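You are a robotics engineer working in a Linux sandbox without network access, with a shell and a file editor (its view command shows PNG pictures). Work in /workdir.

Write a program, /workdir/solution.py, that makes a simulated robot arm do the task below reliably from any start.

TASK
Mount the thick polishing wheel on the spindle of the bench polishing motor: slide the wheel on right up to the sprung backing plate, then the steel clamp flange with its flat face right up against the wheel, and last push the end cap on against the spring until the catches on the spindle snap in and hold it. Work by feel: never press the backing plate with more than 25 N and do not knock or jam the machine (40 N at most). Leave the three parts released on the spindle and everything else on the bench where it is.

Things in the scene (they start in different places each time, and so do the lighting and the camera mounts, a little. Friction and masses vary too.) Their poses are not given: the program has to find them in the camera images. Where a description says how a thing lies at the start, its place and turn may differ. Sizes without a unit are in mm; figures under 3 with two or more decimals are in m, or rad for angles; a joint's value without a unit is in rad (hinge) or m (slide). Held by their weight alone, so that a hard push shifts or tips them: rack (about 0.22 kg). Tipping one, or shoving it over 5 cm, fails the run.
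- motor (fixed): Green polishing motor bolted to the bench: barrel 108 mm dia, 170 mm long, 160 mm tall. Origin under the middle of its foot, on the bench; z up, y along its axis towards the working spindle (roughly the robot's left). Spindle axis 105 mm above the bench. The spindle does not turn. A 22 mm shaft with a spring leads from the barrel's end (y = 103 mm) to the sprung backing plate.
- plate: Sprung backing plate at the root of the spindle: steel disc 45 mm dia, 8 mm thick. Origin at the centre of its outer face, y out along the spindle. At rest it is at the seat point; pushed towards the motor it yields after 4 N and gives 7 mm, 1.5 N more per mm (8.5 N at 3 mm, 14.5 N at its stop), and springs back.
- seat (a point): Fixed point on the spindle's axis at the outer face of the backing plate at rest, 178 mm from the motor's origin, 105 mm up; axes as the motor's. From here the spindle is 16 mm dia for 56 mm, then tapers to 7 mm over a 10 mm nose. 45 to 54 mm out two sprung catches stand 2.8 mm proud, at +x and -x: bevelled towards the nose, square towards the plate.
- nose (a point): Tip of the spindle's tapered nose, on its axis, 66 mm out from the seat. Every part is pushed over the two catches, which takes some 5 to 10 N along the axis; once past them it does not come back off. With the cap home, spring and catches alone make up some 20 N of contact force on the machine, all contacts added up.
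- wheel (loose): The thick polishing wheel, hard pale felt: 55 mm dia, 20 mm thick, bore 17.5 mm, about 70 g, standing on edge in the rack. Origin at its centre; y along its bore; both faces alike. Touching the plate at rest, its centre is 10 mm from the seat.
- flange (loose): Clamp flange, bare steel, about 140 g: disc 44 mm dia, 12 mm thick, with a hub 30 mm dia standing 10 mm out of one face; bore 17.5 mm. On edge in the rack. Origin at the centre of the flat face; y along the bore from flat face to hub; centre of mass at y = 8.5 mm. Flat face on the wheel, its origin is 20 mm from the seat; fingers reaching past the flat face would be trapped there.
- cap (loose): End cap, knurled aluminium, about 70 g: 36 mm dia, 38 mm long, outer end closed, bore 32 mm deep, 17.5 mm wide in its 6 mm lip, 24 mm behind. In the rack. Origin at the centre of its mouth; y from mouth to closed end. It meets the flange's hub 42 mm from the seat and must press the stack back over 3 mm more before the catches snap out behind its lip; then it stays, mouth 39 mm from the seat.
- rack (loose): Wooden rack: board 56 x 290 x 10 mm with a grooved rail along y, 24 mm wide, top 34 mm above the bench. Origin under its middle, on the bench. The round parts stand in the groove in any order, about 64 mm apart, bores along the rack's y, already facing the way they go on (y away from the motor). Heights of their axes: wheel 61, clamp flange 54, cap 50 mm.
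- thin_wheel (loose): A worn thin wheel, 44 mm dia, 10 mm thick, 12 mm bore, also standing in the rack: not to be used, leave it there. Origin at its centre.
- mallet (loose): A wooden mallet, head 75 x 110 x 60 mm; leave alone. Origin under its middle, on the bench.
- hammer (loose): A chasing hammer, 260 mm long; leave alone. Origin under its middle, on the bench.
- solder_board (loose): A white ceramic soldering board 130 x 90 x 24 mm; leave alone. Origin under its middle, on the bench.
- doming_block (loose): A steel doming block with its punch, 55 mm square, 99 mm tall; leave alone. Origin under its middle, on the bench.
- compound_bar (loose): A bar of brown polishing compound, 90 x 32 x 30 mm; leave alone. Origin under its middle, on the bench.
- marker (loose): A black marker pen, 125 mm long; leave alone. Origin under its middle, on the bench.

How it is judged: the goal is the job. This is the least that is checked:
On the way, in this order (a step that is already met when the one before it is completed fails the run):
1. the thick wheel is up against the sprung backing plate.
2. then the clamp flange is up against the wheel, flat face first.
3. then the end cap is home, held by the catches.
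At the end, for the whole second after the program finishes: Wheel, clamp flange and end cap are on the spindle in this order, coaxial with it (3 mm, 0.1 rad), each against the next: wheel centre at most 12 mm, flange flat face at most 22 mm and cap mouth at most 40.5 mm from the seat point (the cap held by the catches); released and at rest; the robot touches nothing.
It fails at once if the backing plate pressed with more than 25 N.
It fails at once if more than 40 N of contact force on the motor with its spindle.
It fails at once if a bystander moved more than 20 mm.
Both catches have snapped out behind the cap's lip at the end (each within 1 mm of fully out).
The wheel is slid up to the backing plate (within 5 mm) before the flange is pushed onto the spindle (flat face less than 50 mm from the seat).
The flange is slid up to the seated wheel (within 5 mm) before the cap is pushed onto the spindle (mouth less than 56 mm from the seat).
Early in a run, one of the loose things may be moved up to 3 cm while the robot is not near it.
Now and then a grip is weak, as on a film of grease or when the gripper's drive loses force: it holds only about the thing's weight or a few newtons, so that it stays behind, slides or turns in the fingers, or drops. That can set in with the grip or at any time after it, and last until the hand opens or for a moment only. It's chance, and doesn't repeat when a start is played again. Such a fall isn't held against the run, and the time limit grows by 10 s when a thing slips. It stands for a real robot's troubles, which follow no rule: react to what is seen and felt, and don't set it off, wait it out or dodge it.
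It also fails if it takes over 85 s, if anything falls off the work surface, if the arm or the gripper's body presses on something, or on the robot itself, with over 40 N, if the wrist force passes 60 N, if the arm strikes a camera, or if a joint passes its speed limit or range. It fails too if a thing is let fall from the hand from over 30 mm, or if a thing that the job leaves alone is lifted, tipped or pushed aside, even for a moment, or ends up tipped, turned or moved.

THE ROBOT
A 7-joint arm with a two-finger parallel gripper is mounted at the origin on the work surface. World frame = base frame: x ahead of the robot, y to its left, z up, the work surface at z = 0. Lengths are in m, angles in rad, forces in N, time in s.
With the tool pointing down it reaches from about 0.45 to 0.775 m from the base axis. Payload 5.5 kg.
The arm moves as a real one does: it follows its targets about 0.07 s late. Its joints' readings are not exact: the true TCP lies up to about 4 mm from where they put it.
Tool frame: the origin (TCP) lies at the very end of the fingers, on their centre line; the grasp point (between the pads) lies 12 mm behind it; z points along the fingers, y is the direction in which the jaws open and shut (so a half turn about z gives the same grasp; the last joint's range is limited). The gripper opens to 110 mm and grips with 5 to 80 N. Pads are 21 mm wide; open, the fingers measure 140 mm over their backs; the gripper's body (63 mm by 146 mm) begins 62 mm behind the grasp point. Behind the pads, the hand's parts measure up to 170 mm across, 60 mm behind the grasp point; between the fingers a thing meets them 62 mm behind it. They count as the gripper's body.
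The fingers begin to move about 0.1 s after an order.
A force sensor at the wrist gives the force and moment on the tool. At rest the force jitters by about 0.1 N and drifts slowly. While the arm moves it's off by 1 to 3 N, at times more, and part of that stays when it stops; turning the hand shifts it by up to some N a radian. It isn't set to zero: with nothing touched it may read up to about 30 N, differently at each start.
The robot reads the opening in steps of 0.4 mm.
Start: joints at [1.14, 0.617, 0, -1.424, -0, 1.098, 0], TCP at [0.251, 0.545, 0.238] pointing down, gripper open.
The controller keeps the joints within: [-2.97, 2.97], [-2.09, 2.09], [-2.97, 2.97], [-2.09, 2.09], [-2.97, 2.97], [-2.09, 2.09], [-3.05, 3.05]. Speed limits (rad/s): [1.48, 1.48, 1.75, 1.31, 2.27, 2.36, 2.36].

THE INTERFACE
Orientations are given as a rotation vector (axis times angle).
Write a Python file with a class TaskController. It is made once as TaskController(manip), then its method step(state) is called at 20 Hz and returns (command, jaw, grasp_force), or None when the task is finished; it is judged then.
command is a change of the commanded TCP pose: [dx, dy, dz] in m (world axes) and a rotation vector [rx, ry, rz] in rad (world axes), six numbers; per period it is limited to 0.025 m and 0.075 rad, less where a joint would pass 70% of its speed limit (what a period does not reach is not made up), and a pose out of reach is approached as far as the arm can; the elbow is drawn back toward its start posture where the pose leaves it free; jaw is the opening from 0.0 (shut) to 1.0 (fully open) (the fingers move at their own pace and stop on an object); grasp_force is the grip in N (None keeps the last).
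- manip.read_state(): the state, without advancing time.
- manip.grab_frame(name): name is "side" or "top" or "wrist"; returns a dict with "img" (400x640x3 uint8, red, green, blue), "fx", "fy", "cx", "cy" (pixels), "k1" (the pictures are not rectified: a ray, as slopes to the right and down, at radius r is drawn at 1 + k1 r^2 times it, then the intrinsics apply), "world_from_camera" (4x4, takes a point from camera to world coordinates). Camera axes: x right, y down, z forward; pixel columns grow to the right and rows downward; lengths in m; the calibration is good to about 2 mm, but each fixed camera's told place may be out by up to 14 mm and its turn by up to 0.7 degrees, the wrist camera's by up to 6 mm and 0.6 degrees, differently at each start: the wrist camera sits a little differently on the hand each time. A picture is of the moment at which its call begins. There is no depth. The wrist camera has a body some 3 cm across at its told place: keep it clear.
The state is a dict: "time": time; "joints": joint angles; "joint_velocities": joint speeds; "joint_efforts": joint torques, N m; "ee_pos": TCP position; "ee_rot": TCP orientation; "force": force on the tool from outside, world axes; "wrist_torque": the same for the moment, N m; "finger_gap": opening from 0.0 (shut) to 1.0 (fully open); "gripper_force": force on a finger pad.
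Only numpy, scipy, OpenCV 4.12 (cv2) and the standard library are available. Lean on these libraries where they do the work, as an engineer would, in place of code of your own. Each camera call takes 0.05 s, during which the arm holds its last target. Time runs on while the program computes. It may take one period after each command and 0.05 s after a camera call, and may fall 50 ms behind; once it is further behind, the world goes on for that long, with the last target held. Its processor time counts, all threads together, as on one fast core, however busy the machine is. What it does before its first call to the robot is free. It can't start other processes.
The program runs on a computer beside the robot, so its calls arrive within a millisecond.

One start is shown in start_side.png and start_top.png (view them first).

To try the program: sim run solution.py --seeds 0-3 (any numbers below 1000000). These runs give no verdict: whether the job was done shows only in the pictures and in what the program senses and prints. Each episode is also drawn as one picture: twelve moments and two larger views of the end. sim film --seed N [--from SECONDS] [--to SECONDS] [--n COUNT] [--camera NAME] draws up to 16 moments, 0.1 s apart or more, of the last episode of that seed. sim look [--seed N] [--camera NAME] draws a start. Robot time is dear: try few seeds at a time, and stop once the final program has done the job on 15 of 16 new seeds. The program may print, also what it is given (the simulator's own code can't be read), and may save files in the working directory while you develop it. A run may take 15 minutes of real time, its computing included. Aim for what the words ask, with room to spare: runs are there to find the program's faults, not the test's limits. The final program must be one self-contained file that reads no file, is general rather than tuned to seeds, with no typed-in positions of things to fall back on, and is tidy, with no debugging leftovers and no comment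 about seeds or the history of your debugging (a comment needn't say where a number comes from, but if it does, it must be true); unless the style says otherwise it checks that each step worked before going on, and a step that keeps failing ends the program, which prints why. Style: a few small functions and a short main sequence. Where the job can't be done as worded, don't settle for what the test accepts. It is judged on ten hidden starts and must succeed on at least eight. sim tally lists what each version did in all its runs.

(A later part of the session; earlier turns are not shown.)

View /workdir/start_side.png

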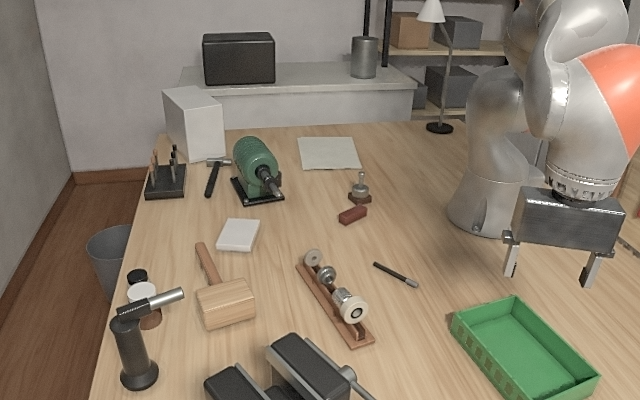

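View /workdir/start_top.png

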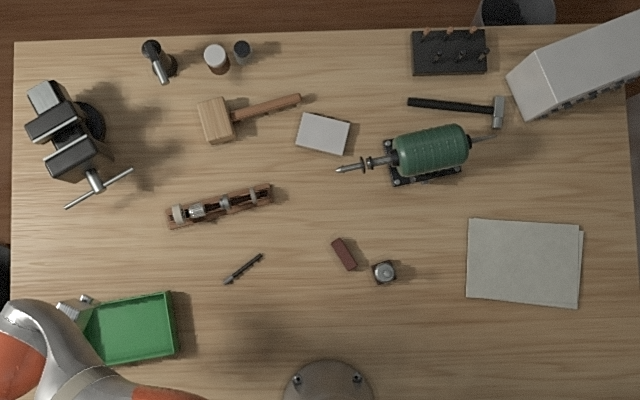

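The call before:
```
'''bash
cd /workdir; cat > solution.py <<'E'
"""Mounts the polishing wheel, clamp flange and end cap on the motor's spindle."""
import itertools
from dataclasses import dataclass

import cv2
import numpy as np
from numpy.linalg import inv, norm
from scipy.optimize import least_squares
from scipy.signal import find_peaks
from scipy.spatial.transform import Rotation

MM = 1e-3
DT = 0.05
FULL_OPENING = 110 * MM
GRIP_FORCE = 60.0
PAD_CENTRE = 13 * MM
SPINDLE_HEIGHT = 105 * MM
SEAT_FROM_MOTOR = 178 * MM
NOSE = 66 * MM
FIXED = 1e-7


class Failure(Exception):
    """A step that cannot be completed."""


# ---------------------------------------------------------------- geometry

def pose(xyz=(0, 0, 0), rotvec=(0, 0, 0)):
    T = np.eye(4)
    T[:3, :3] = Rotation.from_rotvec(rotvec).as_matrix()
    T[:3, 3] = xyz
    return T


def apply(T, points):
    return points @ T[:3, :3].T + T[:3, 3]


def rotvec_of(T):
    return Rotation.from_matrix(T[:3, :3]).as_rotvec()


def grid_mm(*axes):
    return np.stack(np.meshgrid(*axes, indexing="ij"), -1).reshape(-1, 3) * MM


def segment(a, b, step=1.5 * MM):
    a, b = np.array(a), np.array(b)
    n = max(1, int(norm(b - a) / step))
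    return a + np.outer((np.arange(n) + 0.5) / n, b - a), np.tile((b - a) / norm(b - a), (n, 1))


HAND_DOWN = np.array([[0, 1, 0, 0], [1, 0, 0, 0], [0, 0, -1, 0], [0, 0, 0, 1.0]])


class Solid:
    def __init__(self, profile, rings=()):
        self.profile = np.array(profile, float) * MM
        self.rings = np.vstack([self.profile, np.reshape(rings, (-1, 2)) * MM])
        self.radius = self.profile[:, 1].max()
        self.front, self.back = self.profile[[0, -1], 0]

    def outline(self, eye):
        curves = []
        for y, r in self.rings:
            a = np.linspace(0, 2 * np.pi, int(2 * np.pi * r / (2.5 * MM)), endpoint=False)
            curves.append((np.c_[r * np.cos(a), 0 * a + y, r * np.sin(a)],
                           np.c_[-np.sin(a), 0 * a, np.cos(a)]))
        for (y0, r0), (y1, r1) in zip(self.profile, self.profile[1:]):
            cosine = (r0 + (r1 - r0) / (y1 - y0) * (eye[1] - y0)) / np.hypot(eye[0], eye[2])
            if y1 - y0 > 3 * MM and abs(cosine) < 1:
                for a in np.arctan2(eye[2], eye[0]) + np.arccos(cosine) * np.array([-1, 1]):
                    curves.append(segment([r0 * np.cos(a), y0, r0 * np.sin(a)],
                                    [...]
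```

```text
seed 1: ran (56.68 s, 0.88 s of it while the program computed)
  peaks (forces smoothed over 0.04 s; joint_speed as a share of its limit): {'wrist_N': 10.61, 'joint_speed': 0.56}
  printed:
    fingers [0.805]
    seat [587.  -58.5 105.8  -0.5  -0.1  14.6] [0.637] [ 4.6 -0.2  0.9  0.4 -0.1  0.2]
    wheel [(0.49, -40), (0.14, 29), (0.08, 87), (0.02, -116)]
    flange [(0.45, 21), (0.19, -50), (0.17, 93), (0.06, -128)]
    cap [(0.44, 81), (0.11, 23), (0.05, -142), (0.04, -48)]
    thin wheel [(0.42, 27), (0.26, -42), (0.23, -110), (0.12, 105)]
    wheel [555.8 290.9  62.6  -0.    0.   -3.1] [0.527]
    flange [559.1 352.4  55.5  -0.    0.   -2.9] [0.483]
    cap [563.  414.4  49.7  -0.   -0.   -3.5] [0.443]
    thin wheel [552.3 221.3  56.8   0.    0.   -2.7] [0.233]
    yaw -3.151418393699723
    wheel hover [ 0.2  0.  -0.   0.   0.  -0.2] [0.559]
      in hand 12.53 [-0.3  1.  -1.5 -0.9  0.   0.4] [0.62] 0.05247746606334842
      in hand 13.43 [-0.3  1.1 -1.7 -1.1 -0.   0.4] [0.58] 0.05247746606334842
      in hand 15.63 [ 0.   0.9 -0.3  0.7 -0.   0. ] [0.52] 0.05247746606334842
       ins 15.93 [-0. 82. -0.] [ 0.  81.4  0. ] [-0. -0.  0.] 60
       ins 15.98 [-0.1 81.5 -0. ] [ 0.  80.8  0. ] [-0.   0.5  0.1] 60
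       ins 16.03 [-0. 81. -0.] [ 0.  80.2  0. ] [-0.1  0.1  0.1] 60
       ins 16.08 [ 0.  80.4  0. ] [ 0.  79.6  0. ] [-0.4 -0.   0. ] 60
       ins 16.13 [-0.  79.7  0. ] [ 0. 79.  0.] [-0.3 -0.3 -0.2] 60
       ins 16.18 [-0.  79.2 -0. ] [ 0.  78.4  0. ] [-0.4 -0.  -0.2] 60
       ins 16.23 [-0.  78.6 -0. ] [ 0.  77.8  0. ] [-0.2  0.3  0.1] 60
       ins 16.28 [-0.  77.9 -0. ] [ 0.  77.2  0. ] [-0.1  0.2 -0. ] 60
       ins 16.33 [ 0.  77.4 -0. ] [ 0.  76.6  0. ] [-0.   0.2 -0.2] 60
       ins 16.38 [-0.  76.7 -0. ] [ 0. 76.  0.] [0.1 0.1 0.3] 60
       ins 16.43 [-0.  76.1 -0. ] [ 0.  75.4  0. ] [ 0.1 -0.   0. ] 60
       ins 16.48 [-0.  75.5 -0. ] [ 0.  74.8  0. ] [0.  0.  0.1] 60
       ins 16.53 [-0.  74.9 -0. ] [ 0.  74.2  0. ] [-0.3 -0.1 -0.1] 60
       ins 16.58 [-0.  74.4 -0. ] [ 0.  73.6  0. ] [-0.1  0.3 -0.2] 60
       ins 16.63 [ 0.  73.8 -0. ] [ 0. 73.  0.] [-0.1  0.1 -0.1] 60
       ins 16.68 [-0.  73.1 -0. ] [ 0.  72.4  0. ] [ 0.1  0.2 -0.1] 60
       ins 16.73 [-0.  72.6 -0. ] [ 0.  71.8  0. ] [-0.   0.1  0.3] 60
       ins 16.78 [ 0. 72. -0.] [ 0.  71.2  0. ] [0.  0.2 0.1] 60
       ins 16.83 [-0.  71.4 -0. ] [ 0.  70.6  0. ] [-0.2  0.1 -0.1] 60
       ins 16.88 [ 0.  70.8 -0. ] [ 0. 70.  0.] [ 0.1  0.2 -0.5] 60
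      in hand 16.88 [-0.1  1.1 -0.5  0.7  0.   0.1] [0.39] 0.05247746606334842
       ins 16.98 [-0. 70. -0.] [ 0.  69.4  0. ] [ 0. -0.  0.] 60
       ins 17.03 [-0.  69.5 -0. ] [ 0.  68.8  0. ] [-0.2  0.3  0.2] 60
       ins 17.08 [-0.  68.9 -0. ] [ 0.  68.2  0. ] [0.1 0.1 0.1] 60
       ins 17.13 [-0.  68.4 -0. ] [ 0.  67.6  0. ] [-0.2 -0.  -0.1] 60
       ins 17.18 [ 0.  67.8  0. ] [ 0. 67.  0.] [-0.2  0.3 -0. ] 60
       ins 17.23 [ 0.  67.1  0. ] [ 0.  66.4  0. ] [ 0.   0.4 -0.1] 60
       ins 17.28 [-0.  66.5 -0. ] [ 0.  65.8  0. ] [ 0.1  0.1 -0. ] 60
       ins 17.33 [-0. 66. -0.] [ 0.  65.2  0. ] [0.2 0.  0.1] 60
       ins 17.38 [ 0.  65.4  0. ] [ 0.  64.6  0. ] [-0.1  0.4  0.1] 60
       ins 17.43 [ 0.  64.8  0. ] [ 0. 64.  0.] [0.2 1.3 0.8] 60
       ins 17.48 [ 0.1 64.3  0. ] [ 0.  63.4  0. ] [0.2 2.6 2.2] 60
       ins 17.53 [ 0.1 63.7  0.1] [ 0.  62.8  0.1] [0.5 3.3 1.9] 60
       ins 17.58 [ 0.1 63.   0.1] [ 0.  62.2  0.1] [0.7 1.2 3.5] 60
       ins 17.63 [ 0.1 62.4  0.2] [ 0.  61.6  0.2] [0.6 1.3 4. ] 60
       ins 17.68 [ 0.2 61.8  0.3] [ 0.  61.   0.3] [0.4 1.4 4.1] 60
       ins 17.73 [ 0.1 61.2  0.4] [ 0.  60.4  0.4] [0.2 1.4 4. ] 60
       ins 17.78 [ 0.1 60.6  0.5] [ 0.  59.8  0.5] [0.7 1.5 3.6] 60
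       ins 17.83 [ 0.2 60.   0.6] [ 0.  59.2  0.6] [0.7 1.3 3.2] 60
       ins 17.88 [ 0.1 59.4  0.6] [ 0.  58.6  0.6] [0.6 1.3 2.9] 60
       ins 17.93 [ 0.1 58.8  0.7] [ 0.  58.   0.7] [1.  0.9 2.9] 60
      in hand 17.93 [-0.1  1.1 -0.5  0.5  0.   0. ] [0.34] 0.05247746606334842
       ins 18.03 [ 0.1 58.   0.7] [ 0.  57.4  0.7] [0.8 1.3 2.2] 60
       ins 18.08 [ 0.1 57.6  0.8] [ 0.  56.8  0.7] [0.8 1.8 1.9] 60
       ins 18.13 [ 0.1 57.1  0.8] [ 0.  56.2  0.8] [1.1 2.3 1.8] 60
       ins 18.18 [ 0.1 56.6  0.8] [ 0.  55.6  0.8] [0.7 3.3 2. ] 60
       ins 18.23 [ 0.1 56.   0.8] [ 0.  55.   0.8] [0.6 3.5 2.2] 60
       ins 18.28 [ 0.1 55.4  0.9] [ 0.  54.4  0.9] [0.4 3.6 2.5] 60
       ins 18.33 [ 0.1 54.9  0.9] [ 0.  53.8  0.9] [0.5 4.3 2.7] 60
       ins 18.38 [ 0.1 54.1  0.9] [ 0.  53.2  0.9] [0.7 1.3 2.1] 60
       ins 18.43 [ 0.1 53.5  1. ] [ 0.  52.6  1. ] [0.3 1.1 2.3] 60
       ins 18.48 [ 0.1 52.8  1. ] [ 0. 52.  1.] [0.1 0.9 1.9] 60
       ins 18.53 [ 0.1 52.2  1. ] [ 0.  51.4  1. ] [0.1 1.1 1.8] 60
       ins 18.58 [ 0.1 51.6  1.1] [ 0.  50.8  1.1] [0.2 1.1 2. ] 60
       ins 18.63 [ 0.1 51.   1.1] [ 0.  50.2  1.1] [0.1 1.2 1.4] 60
       ins 18.68 [ 0.1 50.4  1.1] [ 0.  49.6  1.1] [0.4 0.9 1.3] 60
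       ins 18.73 [ 0.  49.8  1.1] [ 0.  49.   1.1] [0.5 1.  1.6] 60
       ins 18.78 [ 0.1 49.2  1.1] [ 0.  48.4  1.1] [0.2 1.  1.4] 60
       ins 18.83 [ 0.1 48.6  1.2] [ 0.  47.8  1.1] [0.  1.3 1.4] 60
       ins 18.88 [ 0.1 48.   1.2] [ 0.  47.2  1.1] [0.1 1.5 1.4] 60
       ins 18.93 [ 0.  47.4  1.1] [ 0.  46.6  1.2] [0.2 1.1 1.5] 60
       ins 18.98 [ 0.  46.8  1.2] [ 0.  46.   1.2] [0.3 0.8 1.5] 60
      in hand 18.98 [-0.1  1.4 -1.   0.4 -0.   0. ] [0.41] 0.05247746606334842
       ins 19.08 [ 0.  46.   1.2] [ 0.  45.4  1.2] [0.1 1.4 1.1] 60
       ins 19.13 [ 0.  45.6  1.2] [ 0.  44.8  1.2] [0.4 0.8 1.1] 60
       ins 19.18 [ 0.  45.1  1.2] [ 0.  44.2  1.2] [0.3 1.  1.1] 60
       ins 19.23 [ 0.1 44.5  1.2] [ 0.  43.6  1.2] [-0.1  1.2  1.2] 60
       ins 19.28 [ 0.1 43.8  1.2] [ 0.  43.   1.2] [0.6 0.6 1.1] 60
       ins 19.33 [ 0.1 43.3  1.2] [ 0.  42.4  1.2] [0.5 1.2 1. ] 60
       ins 19.38 [ 0.1 42.6  1.2] [ 0.  41.8  1.2] [0.3 0.7 1.3] 60
       ins 19.43 [ 0.  42.   1.2] [ 0.  41.2  1.2] [0.6 1.3 1.2] 60
       ins 19.48 [ 0.1 41.4  1.2] [ 0.  40.6  1.2] [0.4 1.  1.1] 60
       ins 19.53 [ 0.1 40.8  1.3] [ 0.  40.   1.2] [0.3 1.  1. ] 60
       ins 19.58 [ 0.  40.3  1.2] [ 0.  39.4  1.2] [0.4 1.  1.1] 60
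       ins 19.63 [ 0.1 39.6  1.2] [ 0.  38.8  1.2] [0.4 1.1 1. ] 60
       ins 19.68 [ 0.  39.   1.2] [ 0.  38.2  1.2] [0.2 1.2 1.1] 60
       ins 19.73 [ 0.1 38.4  1.2] [ 0.  37.6  1.2] [-0.2  1.3  1.1] 60
       ins 19.78 [ 0.1 37.9  1.2] [ 0.  37.   1.2] [0.2 1.  1.1] 60
       ins 19.83 [ 0.1 37.2  1.3] [ 0.  36.4  1.2] [0.5 0.8 1.3] 60
       ins 19.88 [ 0.1 36.7  1.2] [ 0.  35.8  1.2] [0.6 1.1 1. ] 60
       ins 19.93 [ 0.1 36.   1.3] [ 0.  35.2  1.2] [0.5 1.1 1. ] 60
       ins 19.98 [ 0.1 35.4  1.3] [ 0.  34.6  1.2] [0.3 0.9 0.9] 60
       ins 20.03 [ 0.  34.8  1.2] [ 0.  34.   1.2] [0.1 1.  0.8] 60
      in hand 20.03 [-0.   1.2 -0.7  0.6  0.   0. ] [0.41] 0.05247746606334842
       ins 20.13 [-0.  34.   1.2] [ 0.  33.4  1.2] [-0.4  0.1  0. ] 60
       ins 20.18 [-0.  33.6  1.2] [ 0.  32.8  1.2] [-0.2  0.4  0.1] 60
       ins 20.23 [-0.  33.   1.2] [ 0.  32.2  1.2] [-0.1  0.2  0. ] 60
       ins 20.28 [-0.  32.3  1.2] [ 0.  31.6  1.2] [0.2 0.5 0. ] 60
       ins 20.33 [ 0.  31.8  1.2] [ 0.  31.   1.2] [-0.2  0.2 -0.2] 60
       ins 20.38 [ 0.  31.2  1.2] [ 0.  30.4  1.2] [-0.  -0.  -0.2] 60
       ins 20.43 [-0.  30.6  1.2] [ 0.  29.8  1.2] [ 0.3 -0.1  0.1] 60
       ins 20.48 [-0.  30.   1.2] [ 0.  29.2  1.2] [ 0.3  0.3 -0.4] 60
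       ins 20.53 [ 0.  29.3  1.2] [ 0.  28.6  1.2] [ 0.1 -0.  -0.4] 60
       ins 20.58 [ 0.  28.7  1.2] [ 0.  28.   1.2] [0.1 0.1 0.2] 60
       ins 20.63 [-0.  28.1  1.2] [ 0.  27.4  1.2] [-0.2 -0.3 -0.1] 60
       ins 20.68 [ 0.  27.6  1.2] [ 0.  26.8  1.2] [-0.1 -0.3 -0. ] 60
       ins 20.73 [-0.  26.9  1.2] [ 0.  26.2  1.2] [-0.1 -0.2  0.4] 60
       ins 20.78 [ 0.  26.3  1.2] [ 0.  25.6  1.2] [-0.  -0.2  0.2] 60
       ins 20.83 [-0.  25.8  1.2] [ 0.  25.   1.2] [-0.1 -0.3  0.2] 60
       ins 20.88 [-0.  25.1  1.2] [ 0.  24.4  1.2] [-0.2 -0.4  0.2] 60
       ins 20.93 [-0.  24.6  1.2] [ 0.  23.8  1.2] [-0.4 -0.3 -0.2] 60
       ins 20.98 [-0.  24.   1.2] [ 0.  23.2  1.2] [-0.  -0.2 -0.2] 60
       ins 21.03 [-0.  23.3  1.2] [ 0.  22.6  1.2] [ 0. -0.  0.] 60
       ins 21.08 [ 0.  22.7  1.2] [ 0.  22.   1.2] [ 0.   0.1 -0.1] 60
      in hand 21.08 [-0.6  1.6 -3.  -1.9  0.   0.6] [0.39] 0.05247746606334842
       ins 21.18 [-0.  21.9  1.2] [ 0.  21.4  1.2] [-0.2 -0.2 -0.1] 60
       ins 21.23 [ 0.  21.5  1.2] [ 0.  20.8  1.2] [-0.   0.2 -0.4] 60
       ins 21.28 [-0.  21.   1.2] [ 0.  20.2  1.2] [-0.1  0.2 -0.3] 60
       ins 21.33 [-0.  20.4  1.2] [ 0.  19.6  1.2] [ 0.2  0.1 -0.3] 60
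       ins 21.38 [-0.  19.8  1.2] [ 0.  19.   1.2] [0.1 0.2 0. ] 60
       ins 21.43 [-0.  19.2  1.2] [ 0.  18.4  1.2] [-0.1 -0.2 -0. ] 60
       ins 21.48 [-0.  18.6  1.2] [ 0.  17.8  1.2] [0.  0.1 0.2] 60
       ins 21.53 [ 0.  18.   1.2] [ 0.  17.2  1.2] [-0.   0.2 -0.2] 60
       ins 21.58 [ 0.  17.4  1.2] [ 0.  16.6  1.2] [-0.3  0.3  0.3] 60
       ins 21.63 [-0.  16.7  1.2] [ 0.  16.   1.2] [ 0. -0.  0.] 60
       ins 21.68 [-0.  16.2  1.2] [ 0.  15.4  1.2] [ 0.2 -0.2  0.2] 60
       ins 21.73 [-0.  15.6  1.2] [ 0.  14.8  1.2] [ 0.2 -0.   0.4] 60
       ins 21.78 [ 0.  15.   1.2] [ 0.  14.5  1.2] [-0.  -0.2  0.5] 60
       ins 21.83 [-0.  14.6  1.2] [ 0.  14.3  1.2] [ 0.2 -0.2 -0. ] 60
       ins 21.88 [-0.  14.4  1.2] [ 0.  14.   1.2] [ 0.1 -0.   0.4] 60
       ins 21.93 [-0.  14.1  1.2] [ 0.  13.8  1.2] [0.  0.1 0.1] 60
       ins 21.98 [-0.  13.9  1.2] [ 0.  13.5  1.2] [ 0.1  0.2 -0.1] 60
       ins 22.03 [-0.  13.6  1.2] [ 0.  13.3  1.2] [-0.1  0.1  0. ] 60
       ins 22.08 [-0.  13.4  1.2] [ 0.  13.   1.2] [ 0.   0.2 -0.2] 60
       ins 22.13 [ 0.  13.1  1.2] [ 0.  12.8  1.2] [ 0.1  0.1 -0. ] 60
      in hand 22.13 [ 0.1 -1.2 -0.2 -1.1  0.  -0. ] [0.35] 0.05247746606334842
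       ins 22.23 [ 0.  12.8  1.2] [ 0.  12.5  1.2] [ 0.2  0.2 -0.2] 60
       ins 22.28 [-0.  12.6  1.2] [ 0.  12.3  1.2] [ 0.2  0.1 -0.1] 60
       ins 22.33 [-0.  12.4  1.2] [ 0.  12.   1.2] [0.1 0.1 0.1] 60
       ins 22.38 [ 0.  12.1  1.2] [ 0.  11.8  1.2] [-0.   0.1  0.2] 60
       ins 22.43 [-0.  11.9  1.2] [ 0.  11.5  1.2] [-0.1 -0.1  0.1] 60
       ins 22.48 [-0.  11.6  1.2] [ 0.  11.3  1.2] [ 0.1 -0.1  0.1] 60
       ins 22.53 [-0.  11.4  1.2] [ 0.  11.   1.2] [ 0.1 -0.1  0.1] 60
       ins 22.58 [-0.  11.1  1.2] [ 0.  10.8  1.2] [-0.   0.2  0.1] 60
       ins 22.63 [-0.  10.8  1.2] [ 0.  10.5  1.2] [0.2 0.1 0.2] 60
       ins 22.68 [-0.  10.6  1.2] [ 0.  10.3  1.2] [-0.2 -0.   0.2] 60
       ins 22.73 [-0.  10.4  1.2] [ 0.  10.   1.2] [ 0.1 -0.1  0.3] 60
       ins 22.78 [-0.  10.1  1.2] [0.  9.8 1.2] [-0.1 -0.1  0. ] 60
       ins 22.83 [-0.   9.9  1.2] [0.  9.5 1.2] [0.  0.2 0.3] 60
       ins 22.88 [-0.   9.6  1.2] [0.  9.3 1.2] [0.1 0.1 0.2] 60
       ins 22.93 [-0.   9.4  1.2] [0.  9.  1.2] [0.2 0.3 0.1] 60
       ins 22.98 [0.  9.3 1.2] [0.  8.8 1.2] [0.4 2.2 0.7] 60
       ins 23.03 [-0.   9.2  1.2] [0.  8.5 1.2] [0.1 4.2 1.4] 60
       ins 23.08 [-0.   9.   1.2] [0.  8.3 1.3] [0.  4.7 1.2] 60
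       ins 23.13 [-0.   8.8  1.2] [0.  8.  1.3] [0.1 5.1 1.1] 60
      in hand 23.43 [-0.3  0.5 -1.7  0.2  0.  -0. ] [0.38] 0.05247746606334842
       back [-0.   8.4  1.2] [0.2 5.7 1.2]
       back [0.  8.3 1.2] [0.  5.5 1.1]
       back [0.  8.5 1.2] [0.2 5.1 0.9]
       back [0.  8.7 1.2] [0.7 5.1 0.6]
       back [0.  8.9 1.2] [0.6 4.5 0.5]
       back [0.1 9.2 1.2] [0.8 4.1 0.6]
       back [0.  9.4 1.2] [0.7 1.9 0.1]
       back [0.  9.6 1.2] [0.3 0.4 0.1]
       back [-0.   9.7  1.2] [ 0.1 -0.1 -0. ]
       back [ 0.  10.   1.2] [0.3 0.3 0.1]
    flange hover [ 0.2  0.2 -0.  -0.   0.   0. ] [0.472]
      in hand 29.33 [-0.5  1.5 -1.5 -0.9  0.   0. ] [0.53] 0.042210135746606335
      in hand 30.28 [-0.7  2.7 -3.3 -2.5 -0.   0. ] [0.54] 0.042210135746606335
      in hand 32.88 [-0.8  3.  -3.5 -2.4 -0.  -0.1] [0.57] 0.042210135746606335
       ins 33.18 [-0. 72. -0.] [ 0.  71.4  0. ] [ 0.  -0.1 -0. ] 60
       ins 33.23 [-0.  71.5 -0. ] [ 0.  70.8  0. ] [0.  0.4 0.2] 60
       ins 33.28 [-0. 71. -0.] [ 0.  70.2  0. ] [-0.1  0.1  0.1] 60
       ins 33.33 [-0.  70.3 -0. ] [ 0.  69.6  0. ] [ 0.3 -0.1  0. ] 60
       ins 33.38 [-0.  69.7 -0. ] [ 0. 69.  0.] [-0.  -0.   0.2] 60
       ins 33.43 [-0.  69.2 -0. ] [ 0.  68.4  0. ] [-0.3 -0.  -0.3] 60
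       ins 33.48 [-0.  68.5 -0. ] [ 0.  67.8  0. ] [-0.1  0.3  0. ] 60
       ins 33.53 [-0. 68. -0.] [ 0.  67.2  0. ] [-0.2  0.1 -0.2] 60
       ins 33.58 [-0.  67.3 -0. ] [ 0.  66.6  0. ] [-0.5  0.5 -0.3] 60
       ins 33.63 [-0.1 66.8 -0. ] [ 0. 66.  0.] [-0.3  0.3 -0. ] 60
       ins 33.68 [-0.  66.1 -0. ] [ 0.  65.4  0. ] [-0.  -0.2  0.1] 60
       ins 33.73 [-0.  65.6 -0. ] [ 0.  64.8  0. ] [0.1 0.2 0.1] 60
       ins 33.78 [-0. 65. -0.] [ 0.  64.2  0. ] [-0.2  0.2 -0.3] 60
       ins 33.83 [-0.  64.4 -0. ] [ 0.  63.6  0. ] [ 0.2  0.  -0.3] 60
       ins 33.88 [-0.  63.8 -0. ] [ 0. 63.  0.] [ 0.2  0.  -0.3] 60
       ins 33.93 [-0.  63.2 -0. ] [ 0.  62.4  0. ] [-0.3 -0.1 -0.1] 60
       ins 33.98 [-0.  62.6 -0. ] [ 0.  61.8  0. ] [-0.3 -0.1  0.1] 60
       ins 34.03 [ 0.  61.9  0. ] [ 0.  61.2  0. ] [ 0.  -0.1 -0.4] 60
       ins 34.08 [-0.1 61.3 -0.1] [ 0.  60.6  0. ] [ 0.  -0.2 -0.5] 60
       ins 34.13 [-0.  60.8 -0. ] [ 0. 60.  0.] [-0.1  0.1 -0.5] 60
      in hand 34.13 [-0.7  3.  -3.5 -2.4 -0.  -0. ] [0.46] 0.042210135746606335
       ins 34.23 [-0. 60. -0.] [ 0.  59.4  0. ] [-0.  -0.1 -0.3] 60
       ins 34.28 [-0.  59.5 -0. ] [ 0.  58.8  0. ] [-0.2  0.2 -0.1] 60
       ins 34.33 [-0.  58.9 -0. ] [ 0.  58.2  0. ] [-0.2  0.2 -0.2] 60
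       ins 34.38 [-0.  58.4 -0. ] [ 0.  57.6  0. ] [-0.3 -0.1 -0.1] 60
       ins 34.43 [-0.  57.7 -0. ] [ 0. 57.  0.] [-0.3 -0.3 -0.2] 60
       ins 34.48 [-0.  57.1 -0. ] [ 0.  56.4  0. ] [-0.  -0.1 -0.3] 60
       ins 34.53 [-0.  56.6 -0. ] [ 0.  55.8  0. ] [ 0. -0. -0.] 60
       ins 34.58 [-0. 56. -0.] [ 0.  55.2  0. ] [ 0.2  0.1 -0.1] 60
       ins 34.63 [-0.  55.4 -0. ] [ 0.  54.6  0. ] [-0.1 -0.1  0.2] 60
       ins 34.68 [-0.  54.7 -0. ] [ 0. 54.  0.] [-0.2  0.1  0.5] 60
       ins 34.73 [-0.  54.1 -0. ] [ 0.  53.4  0. ] [ 0.  -0.2 -0.1] 60
       ins 34.78 [-0.  53.5 -0. ] [ 0.  52.8  0. ] [-0.1 -0.1 -0.3] 60
       ins 34.83 [-0. 53. -0.] [ 0.  52.2  0. ] [-0.3 -0.1 -0.3] 60
       ins 34.88 [-0.  52.4 -0. ] [ 0.  51.6  0. ] [-0.1 -0.2 -0.3] 60
       ins 34.93 [-0.1 51.8 -0. ] [ 0. 51.  0.] [ 0.  -0.3 -0.4] 60
       ins 34.98 [-0.  51.1 -0. ] [ 0.  50.4  0. ] [-0.  -0.4 -0.1] 60
       ins 35.03 [-0.  50.5 -0. ] [ 0.  49.8  0. ] [-0.  -0.1 -0. ] 60
       ins 35.08 [-0. 50. -0.] [ 0.  49.2  0. ] [-0.2 -0.3 -0.2] 60
       ins 35.13 [ 0.  49.4 -0. ] [ 0.  48.6  0. ] [ 0.2 -0.1 -0.2] 60
       ins 35.18 [ 0.  48.8 -0. ] [ 0. 48.  0.] [0.6 0.6 0.1] 60
      in hand 35.18 [-0.8  2.9 -3.4 -2.4  0.  -0.1] [0.41] 0.042210135746606335
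       ins 35.28 [ 0.  48.1 -0. ] [ 0.  47.4  0. ] [1.1 1.4 0. ] 60
       ins 35.33 [ 0.  47.7 -0. ] [ 0.  46.8  0. ] [0.5 3.  0.1] 60
       ins 35.38 [ 0.  47.2 -0. ] [ 0.  46.2  0. ] [0.4 3.3 0.2] 60
       ins 35.43 [ 0.  46.6 -0. ] [ 0.  45.6  0. ] [ 0.5  3.9 -0. ] 60
       ins 35.48 [ 0.  46.1 -0. ] [ 0. 45.  0.] [0.4 4.3 0.5] 60
       ins 35.53 [ 0.  45.5 -0. ] [ 0.  44.4  0. ] [0.6 4.4 0.7] 60
       ins 35.58 [ 0.  44.7  0. ] [ 0.  43.8  0. ] [0.9 2.1 0.5] 60
       ins 35.63 [ 0. 44. -0.] [ 0.  43.2  0. ] [0.2 0.6 0.6] 60
       ins 35.68 [ 0.  43.4  0. ] [ 0.  42.6  0. ] [ 0.6 -0.2  0.8] 60
       ins 35.73 [ 0.1 42.8  0. ] [ 0. 42.  0.] [0.5 0.1 1.4] 60
       ins 35.78 [ 0.1 42.2  0. ] [ 0.  41.4  0. ] [0.5 0.2 1.1] 60
       ins 35.83 [ 0.  41.6  0. ] [ 0.  40.8  0. ] [0.4 0.  1.6] 60
       ins 35.88 [ 0.1 40.9  0.1] [ 0.  40.2  0. ] [0.5 0.7 1.2] 60
       ins 35.93 [ 0.1 40.4  0.1] [ 0.  39.6  0. ] [0.6 0.5 1.4] 60
       ins 35.98 [ 0.1 39.7  0.1] [ 0.  39.   0.1] [0.6 0.3 1.7] 60
       ins 36.03 [ 0.1 39.1  0.1] [ 0.  38.4  0.1] [0.3 0.6 1.8] 60
       ins 36.08 [ 0.1 38.6  0.1] [ 0.  37.8  0.1] [0.4 0.5 1.4] 60
       ins 36.13 [ 0.1 38.   0.1] [ 0.  37.2  0.1] [0.5 0.3 1.4] 60
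       ins 36.18 [ 0.1 37.4  0.1] [ 0.  36.6  0.1] [0.6 0.4 1.5] 60
       ins 36.23 [ 0.1 36.8  0.2] [ 0.  36.   0.2] [0.3 0.5 1.7] 60
      in hand 36.23 [-0.7  2.5 -3.  -2.4  0.  -0. ] [0.4] 0.042210135746606335
       ins 36.33 [ 0.1 36.   0.2] [ 0.  35.4  0.2] [0.6 0.3 1.5] 60
       ins 36.38 [ 0.1 35.6  0.2] [ 0.  34.8  0.2] [0.5 0.5 1.3] 60
       ins 36.43 [ 0.1 35.   0.2] [ 0.  34.2  0.2] [0.7 0.3 1.8] 60
       ins 36.48 [ 0.1 34.4  0.2] [ 0.  33.6  0.2] [0.6 0.  1.5] 60
       ins 36.53 [ 0.1 33.8  0.2] [ 0.  33.   0.2] [0.6 0.3 1.4] 60
       ins 36.58 [ 0.1 33.2  0.3] [ 0.  32.4  0.2] [0.6 0.9 1.4] 60
       ins 36.63 [ 0.1 32.6  0.3] [ 0.  31.8  0.3] [0.5 1.1 1.4] 60
       ins 36.68 [ 0.1 32.   0.3] [ 0.  31.2  0.3] [0.3 0.8 1.4] 60
       ins 36.73 [ 0.1 31.4  0.3] [ 0.  30.6  0.3] [0.5 1.1 1.7] 60
       ins 36.78 [ 0.1 30.8  0.3] [ 0.  30.   0.3] [0.5 1.2 1.4] 60
       ins 36.83 [ 0.1 30.2  0.3] [ 0.  29.4  0.3] [0.7 1.  1.1] 60
       ins 36.88 [ 0.1 29.6  0.3] [ 0.  28.8  0.3] [0.1 0.9 1.1] 60
       ins 36.93 [ 0.  29.   0.3] [ 0.  28.2  0.3] [0.1 0.7 1.3] 60
       ins 36.98 [ 0.1 28.4  0.4] [ 0.  27.6  0.3] [0.5 1.2 1.4] 60
       ins 37.03 [ 0.1 27.8  0.3] [ 0.  27.   0.3] [0.3 1.1 1.6] 60
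       ins 37.08 [ 0.1 27.2  0.3] [ 0.  26.4  0.4] [0.3 0.8 1.5] 60
       ins 37.13 [ 0.1 26.7  0.4] [ 0.  25.8  0.4] [0.4 1.  1.5] 60
       ins 37.18 [ 0.1 26.   0.4] [ 0.  25.2  0.4] [0.4 1.1 1.2] 60
       ins 37.23 [ 0.  25.4  0.4] [ 0.  24.6  0.4] [0.5 1.4 1.3] 60
       ins 37.28 [ 0.1 24.9  0.4] [ 0.  24.3  0.4] [0.2 1.1 1.5] 60
      in hand 37.28 [ 0.4 -2.8  3.2  1.   0.  -0. ] [0.25] 0.042210135746606335
       ins 37.38 [ 0.  24.4  0.4] [ 0.  24.1  0.4] [0.4 0.9 1.4] 60
       ins 37.43 [ 0.1 24.2  0.4] [ 0.  23.8  0.4] [0.8 1.3 1.3] 60
       ins 37.48 [ 0.  24.   0.4] [ 0.  23.6  0.4] [0.5 1.1 1.5] 60
       ins 37.53 [ 0.1 23.8  0.4] [ 0.  23.3  0.4] [0.8 0.8 1.1] 60
       ins 37.58 [ 0.  23.5  0.5] [ 0.  23.1  0.4] [0.7 1.  1.1] 60
       ins 37.63 [ 0.1 23.3  0.5] [ 0.  22.8  0.4] [0.6 1.  1.1] 60
       ins 37.68 [ 0.  22.9  0.5] [ 0.  22.6  0.4] [0.7 0.5 0.3] 60
       ins 37.73 [ 0.  22.6  0.4] [ 0.  22.3  0.4] [ 0.3 -2.  -0.2] 60
       ins 37.78 [-0.  22.4  0.4] [ 0.  22.1  0.4] [ 0.2 -0.  -0.1] 60
       ins 37.83 [-0.  22.2  0.4] [ 0.  21.8  0.4] [ 0.2  0.2 -0. ] 60
       ins 37.88 [-0.  21.9  0.4] [ 0.  21.6  0.4] [-0. -0. -0.] 60
       ins 37.93 [-0.  21.7  0.4] [ 0.  21.3  0.4] [ 0.2 -0.1 -0.1] 60
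       ins 37.98 [-0.  21.4  0.4] [ 0.  21.1  0.4] [-0.1  0.2 -0.1] 60
       ins 38.03 [-0.  21.2  0.4] [ 0.  20.8  0.4] [ 0.   0.3 -0.4] 60
       ins 38.08 [-0.  20.9  0.4] [ 0.  20.6  0.4] [-0.1  0.2 -0.2] 60
       ins 38.13 [-0.  20.7  0.4] [ 0.  20.3  0.4] [-0.1  0.5 -0.4] 60
       ins 38.18 [-0.1 20.5  0.4] [ 0.  20.1  0.4] [ 0.1  0.3 -0.3] 60
       ins 38.23 [-0.  20.2  0.4] [ 0.  19.8  0.4] [ 0.3  0.4 -0.4] 60
       ins 38.28 [-0.  20.1  0.4] [ 0.  19.6  0.4] [ 0.4  1.5 -0.2] 60
       ins 38.33 [-0.  19.9  0.4] [ 0.  19.3  0.4] [0.4 2.8 0.3] 60
      in hand 38.33 [-0.3 -0.  -0.1 -2.3  0.  -0. ] [0.2] 0.042210135746606335
       ins 38.43 [-0.  19.7  0.4] [ 0.  19.1  0.4] [0.  4.6 0.9] 60
       ins 38.48 [-0.  19.6  0.4] [ 0.  18.8  0.4] [0.  5.  0.9] 60
       ins 38.53 [-0.  19.3  0.4] [ 0.  18.6  0.4] [0.1 5.2 0.9] 60
       ins 38.58 [-0.  19.1  0.4] [ 0.  18.3  0.4] [0.1 5.5 1.1] 60
       ins 38.63 [-0.  18.9  0.4] [ 0.  18.1  0.4] [-0.1  5.9  0.8] 60
      in hand 38.93 [-0.2  0.  -0.2 -2.5 -0.   0. ] [0.21] 0.042210135746606335
       back [-0.  18.6  0.4] [0.  7.  1.4]
       back [-0.  18.4  0.4] [-0.1  6.4  1.1]
       back [ 0.  18.6  0.4] [0.1 5.6 1.4]
       back [ 0.  18.8  0.4] [0.5 5.4 1.4]
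       back [ 0.  19.   0.4] [0.4 5.2 1. ]
       back [ 0.  19.3  0.4] [0.1 4.8 1. ]
       back [ 0.1 19.5  0.4] [0.3 4.7 0.9]
       back [ 0.  19.8  0.4] [0.4 4.2 0.6]
       back [ 0.  20.   0.4] [0.5 3.7 0.7]
       back [ 0.  20.2  0.4] [0.2 2.  0.2]
    cap hover [ 0.7  1.  -0.  -0.   0.  -0.6] [0.355]
      in hand 45.13 [-0.2  1.3 -1.2 -0.3 -0.  -0.8] [0.44] 0.03460470588235295
      in hand 46.18 [-0.3  0.7  0.6  0.4 -0.  -0.4] [0.45] 0.03460470588235295
      in hand 49.18 [-0.6  2.1 -2.2 -0.7  0.  -1. ] [0.51] 0.03460470588235295
       ins 49.48 [-0.  71.9 -0. ] [ 0.  71.4  0. ] [ 0.  -0.2  0.1] 60
       ins 49.53 [-0.1 71.5 -0. ] [ 0.  70.8  0. ] [-0.1  0.4 -0.3] 60
       ins 49.58 [-0. 71.  0.] [ 0.  70.2  0. ] [ 0.3  0.2 -0.1] 60
       ins 49.63 [-0.  70.3 -0. ] [ 0.  69.6  0. ] [-0.1  0.3 -0.2] 60
       ins 49.68 [-0.  69.8 -0. ] [ 0. 69.  0.] [-0.4  0.1 -0.1] 60
       ins 49.73 [-0.  69.1 -0. ] [ 0.  68.4  0. ] [-0.2 -0.2 -0.3] 60
       ins 49.78 [-0.  68.5 -0. ] [ 0.  67.8  0. ] [-0.1 -0.3 -0.1] 60
       ins 49.83 [-0. 68. -0.] [ 0.  67.2  0. ] [ 0.  -0.2 -0.1] 60
       ins 49.88 [-0.  67.4 -0. ] [ 0.  66.6  0. ] [-0.   0.  -0.2] 60
       ins 49.93 [-0.  66.8 -0. ] [ 0. 66.  0.] [-0.1  0.2  0.1] 60
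       ins 49.98 [-0.  66.2 -0. ] [ 0.  65.4  0. ] [0.1 0.1 0. ] 60
       ins 50.03 [-0.  65.5 -0. ] [ 0.  64.8  0. ] [-0.3  0.1 -0. ] 60
       ins 50.08 [-0. 65. -0.] [ 0.  64.2  0. ] [ 0.1  0.4 -0.1] 60
       ins 50.13 [-0.  64.4 -0. ] [ 0.  63.6  0. ] [ 0.3  0.3 -0.3] 60
       ins 50.18 [-0.  63.8 -0. ] [ 0. 63.  0.] [-0.3  0.  -0.3] 60
       ins 50.23 [-0.  63.2 -0. ] [ 0.  62.4  0. ] [-0.2  0.3 -0.3] 60
       ins 50.28 [ 0.  62.6 -0. ] [ 0.  61.8  0. ] [-0.1 -0.  -0.2] 60
       ins 50.33 [-0. 62. -0.] [ 0.  61.2  0. ] [-0.   0.3  0. ] 60
       ins 50.38 [-0.  61.4 -0. ] [ 0.  60.6  0. ] [-0.1  0.3 -0.1] 60
       ins 50.43 [-0.  60.8 -0. ] [ 0. 60.  0.] [-0.   0.1  0.2] 60
      in hand 50.43 [-0.3  1.1  0.   0.2  0.  -0.3] [0.38] 0.03460470588235295
       ins 50.53 [-0.  59.9 -0. ] [ 0.  59.4  0. ] [0.1 0.5 0.2] 60
       ins 50.58 [-0.  59.5 -0. ] [ 0.  58.8  0. ] [0.1 0.4 0.1] 60
       ins 50.63 [ 0. 59. -0.] [ 0.  58.2  0. ] [0.  0.3 0. ] 60
       ins 50.68 [-0.  58.4 -0. ] [ 0.  57.6  0. ] [0.2 0.2 0.2] 60
       ins 50.73 [-0.  57.8 -0. ] [ 0. 57.  0.] [ 0.1  0.3 -0.2] 60
       ins 50.78 [-0.  57.2 -0. ] [ 0.  56.4  0. ] [-0.2 -0.1  0.1] 60
       ins 50.83 [-0.  56.6 -0. ] [ 0.  55.8  0. ] [0. 0. 0.] 60
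       ins 50.88 [-0.  56.1 -0.1] [ 0.  55.2 -0. ] [ 0.5  1.2 -1.2] 60
       ins 50.93 [-0.  55.6 -0.1] [ 0.  54.6 -0.1] [ 1.1  3.5 -2.5] 60
       ins 50.98 [-0.  54.9 -0.2] [ 0.  54.  -0.1] [ 2.   1.8 -4. ] 60
       ins 51.03 [ 0.  54.3 -0.3] [ 0.  53.4 -0.3] [ 1.5  1.5 -4.9] 60
       ins 51.08 [ 0.  53.7 -0.4] [ 0.1 52.8 -0.4] [ 1.2  1.4 -4.5] 60
       ins 51.13 [ 0.  53.1 -0.5] [ 0.1 52.2 -0.4] [ 1.3  1.1 -3.6] 60
       ins 51.18 [ 0.  52.4 -0.5] [ 0.1 51.6 -0.5] [ 0.8  1.  -2.4] 60
       ins 51.23 [ 0.1 51.8 -0.5] [ 0.1 51.  -0.5] [ 0.4  0.7 -1.7] 60
       ins 51.28 [ 0.  51.2 -0.5] [ 0.1 50.4 -0.5] [ 0.4  0.6 -1.3] 60
       ins 51.33 [ 0.  50.6 -0.6] [ 0.1 49.8 -0.5] [ 0.4  0.7 -1. ] 60
       ins 51.38 [ 0.1 50.  -0.5] [ 0.1 49.2 -0.5] [ 0.5  0.6 -0.8] 60
       ins 51.43 [ 0.1 49.4 -0.6] [ 0.1 48.6 -0.5] [ 1.1  1.2 -1.2] 60
       ins 51.48 [ 0.1 48.9 -0.6] [ 0.1 48.  -0.5] [ 0.9  2.1 -1. ] 60
      in hand 51.48 [ 0.1  1.1 -1.4 -1.9  0.  -0. ] [0.25] 0.03460470588235295
       ins 51.58 [ 0.  48.2 -0.6] [ 0.1 47.4 -0.5] [ 0.3  3.1 -1.3] 60
       ins 51.63 [ 0.1 47.8 -0.6] [ 0.1 46.8 -0.5] [ 0.5  3.8 -1.7] 60
       ins 51.68 [ 0.  47.3 -0.6] [ 0.1 46.2 -0.6] [ 0.4  3.9 -1.4] 60
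       ins 51.73 [ 0.  46.7 -0.6] [ 0.1 45.6 -0.6] [ 0.5  4.2 -1.7] 60
       ins 51.78 [ 0.  46.1 -0.7] [ 0.1 45.  -0.6] [ 0.3  4.9 -1.5] 60
       ins 51.83 [ 0.  45.3 -0.7] [ 0.1 44.4 -0.6] [ 0.2  2.6 -1.7] 60
       ins 51.88 [ 0.  44.7 -0.7] [ 0.1 43.8 -0.6] [ 0.4  0.7 -1.3] 60
       ins 51.93 [ 0.  44.1 -0.7] [ 0.1 43.5 -0.6] [ 0.4  1.2 -1.7] 60
       ins 51.98 [ 0.  43.7 -0.7] [ 0.1 43.3 -0.7] [ 0.2  0.8 -2.2] 60
       ins 52.03 [ 0.  43.4 -0.8] [ 0.1 43.  -0.7] [ 0.4  1.2 -1.8] 60
       ins 52.08 [ 0.  43.2 -0.8] [ 0.1 42.8 -0.7] [ 0.2  1.1 -1.7] 60
       ins 52.13 [ 0.  43.  -0.8] [ 0.1 42.5 -0.8] [ 0.1  1.3 -1.9] 60
       ins 52.18 [ 0.  42.7 -0.8] [ 0.1 42.3 -0.8] [ 0.3  1.1 -1.7] 60
       ins 52.23 [ 0.  42.5 -0.8] [ 0.1 42.  -0.8] [ 0.4  1.3 -1.4] 60
       ins 52.28 [ 0.  42.3 -0.9] [ 0.1 41.8 -0.8] [ 0.4  1.5 -1.6] 60
       ins 52.33 [ 0.1 42.2 -0.9] [ 0.1 41.5 -0.8] [ 0.4  3.1 -1. ] 60
       ins 52.38 [ 0.1 42.1 -0.9] [ 0.1 41.3 -0.8] [ 0.3  5.8 -0.3] 60
       ins 52.43 [ 0.  41.8 -0.9] [ 0.1 41.  -0.8] [ 0.3  6.3 -0.3] 60
       ins 52.48 [ 0.  41.6 -0.9] [ 0.1 40.8 -0.8] [ 0.2  6.7 -0.2] 60
       ins 52.53 [ 0.1 41.4 -0.9] [ 0.1 40.5 -0.8] [ 0.2  7.  -0.4] 60
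      in hand 52.53 [ 0.1  1.7 -1.6 -0.8 -0.   0. ] [0.2] 0.03460470588235295
       ins 52.63 [ 0.1 41.1 -0.9] [ 0.1 40.3 -0.8] [ 0.4  7.2 -0. ] 60
       ins 52.68 [ 0.  40.9 -0.9] [ 0.1 40.  -0.8] [0.2 7.3 0.1] 60
       ins 52.73 [ 0.1 40.7 -0.9] [ 0.1 39.8 -0.8] [-0.   7.9  0.2] 60
       ins 52.78 [ 0.1 40.5 -0.9] [ 0.1 39.5 -0.8] [0.2 8.3 0.2] 60
       ins 52.83 [ 0.1 40.3 -0.9] [ 0.1 39.3 -0.8] [0.1 8.5 0.1] 60
       ins 52.88 [ 0.1 40.  -0.9] [ 0.1 39.  -0.8] [0.4 9.  0.2] 60
       ins 52.93 [ 0.1 39.8 -0.9] [ 0.1 38.8 -0.8] [-0.   9.4  0.5] 60
       ins 52.98 [ 0.1 39.5 -0.9] [ 0.1 38.5 -0.8] [0.3 9.6 0.4] 60
       ins 53.03 [ 0.  39.2 -0.9] [ 0.1 38.3 -0.8] [0.1 9.1 0.7] 60
       ins 53.08 [ 0.1 39.  -0.9] [ 0.1 38.  -0.8] [0.1 7.7 0.2] 60
       ins 53.13 [ 0.  38.9 -0.9] [ 0.1 37.8 -0.8] [-0.1  9.9  0.6] 60
       ins 53.18 [ 0.  38.6 -0.9] [ 0.1 37.5 -0.8] [ 0.  10.2  0.8] 60
      in hand 53.48 [ 0.1 -1.2  2.2 -3.2 -0.   0.3] [0.18] 0.03460470588235295
       back [ 0.1 38.4 -0.9] [ 0.1 10.9  0.8]
       back [ 0.1 38.2 -0.9] [ 0.1 10.6  0.8]
       back [ 0.1 38.3 -0.9] [0.3 9.3 0.6]
       back [ 0.1 38.4 -0.9] [0.3 9.1 0.6]
       back [ 0.1 38.6 -0.9] [0.4 8.8 0.3]
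       back [ 0.1 38.8 -0.9] [0.5 8.5 0.4]
       back [ 0.1 39.  -0.9] [0.3 8.  0.4]
       back [ 0.1 39.3 -0.9] [0.5 7.7 0.3]
       back [ 0.1 39.3 -0.9] [ 0.4  4.9 -0.1]
       back [ 0.1 39.4 -0.9] [ 0.4  2.6 -0.5]
    saved data/r60185.pkl
seed 1 drawn, picture: /workdir/pics/film_6_1.png
1 run
```

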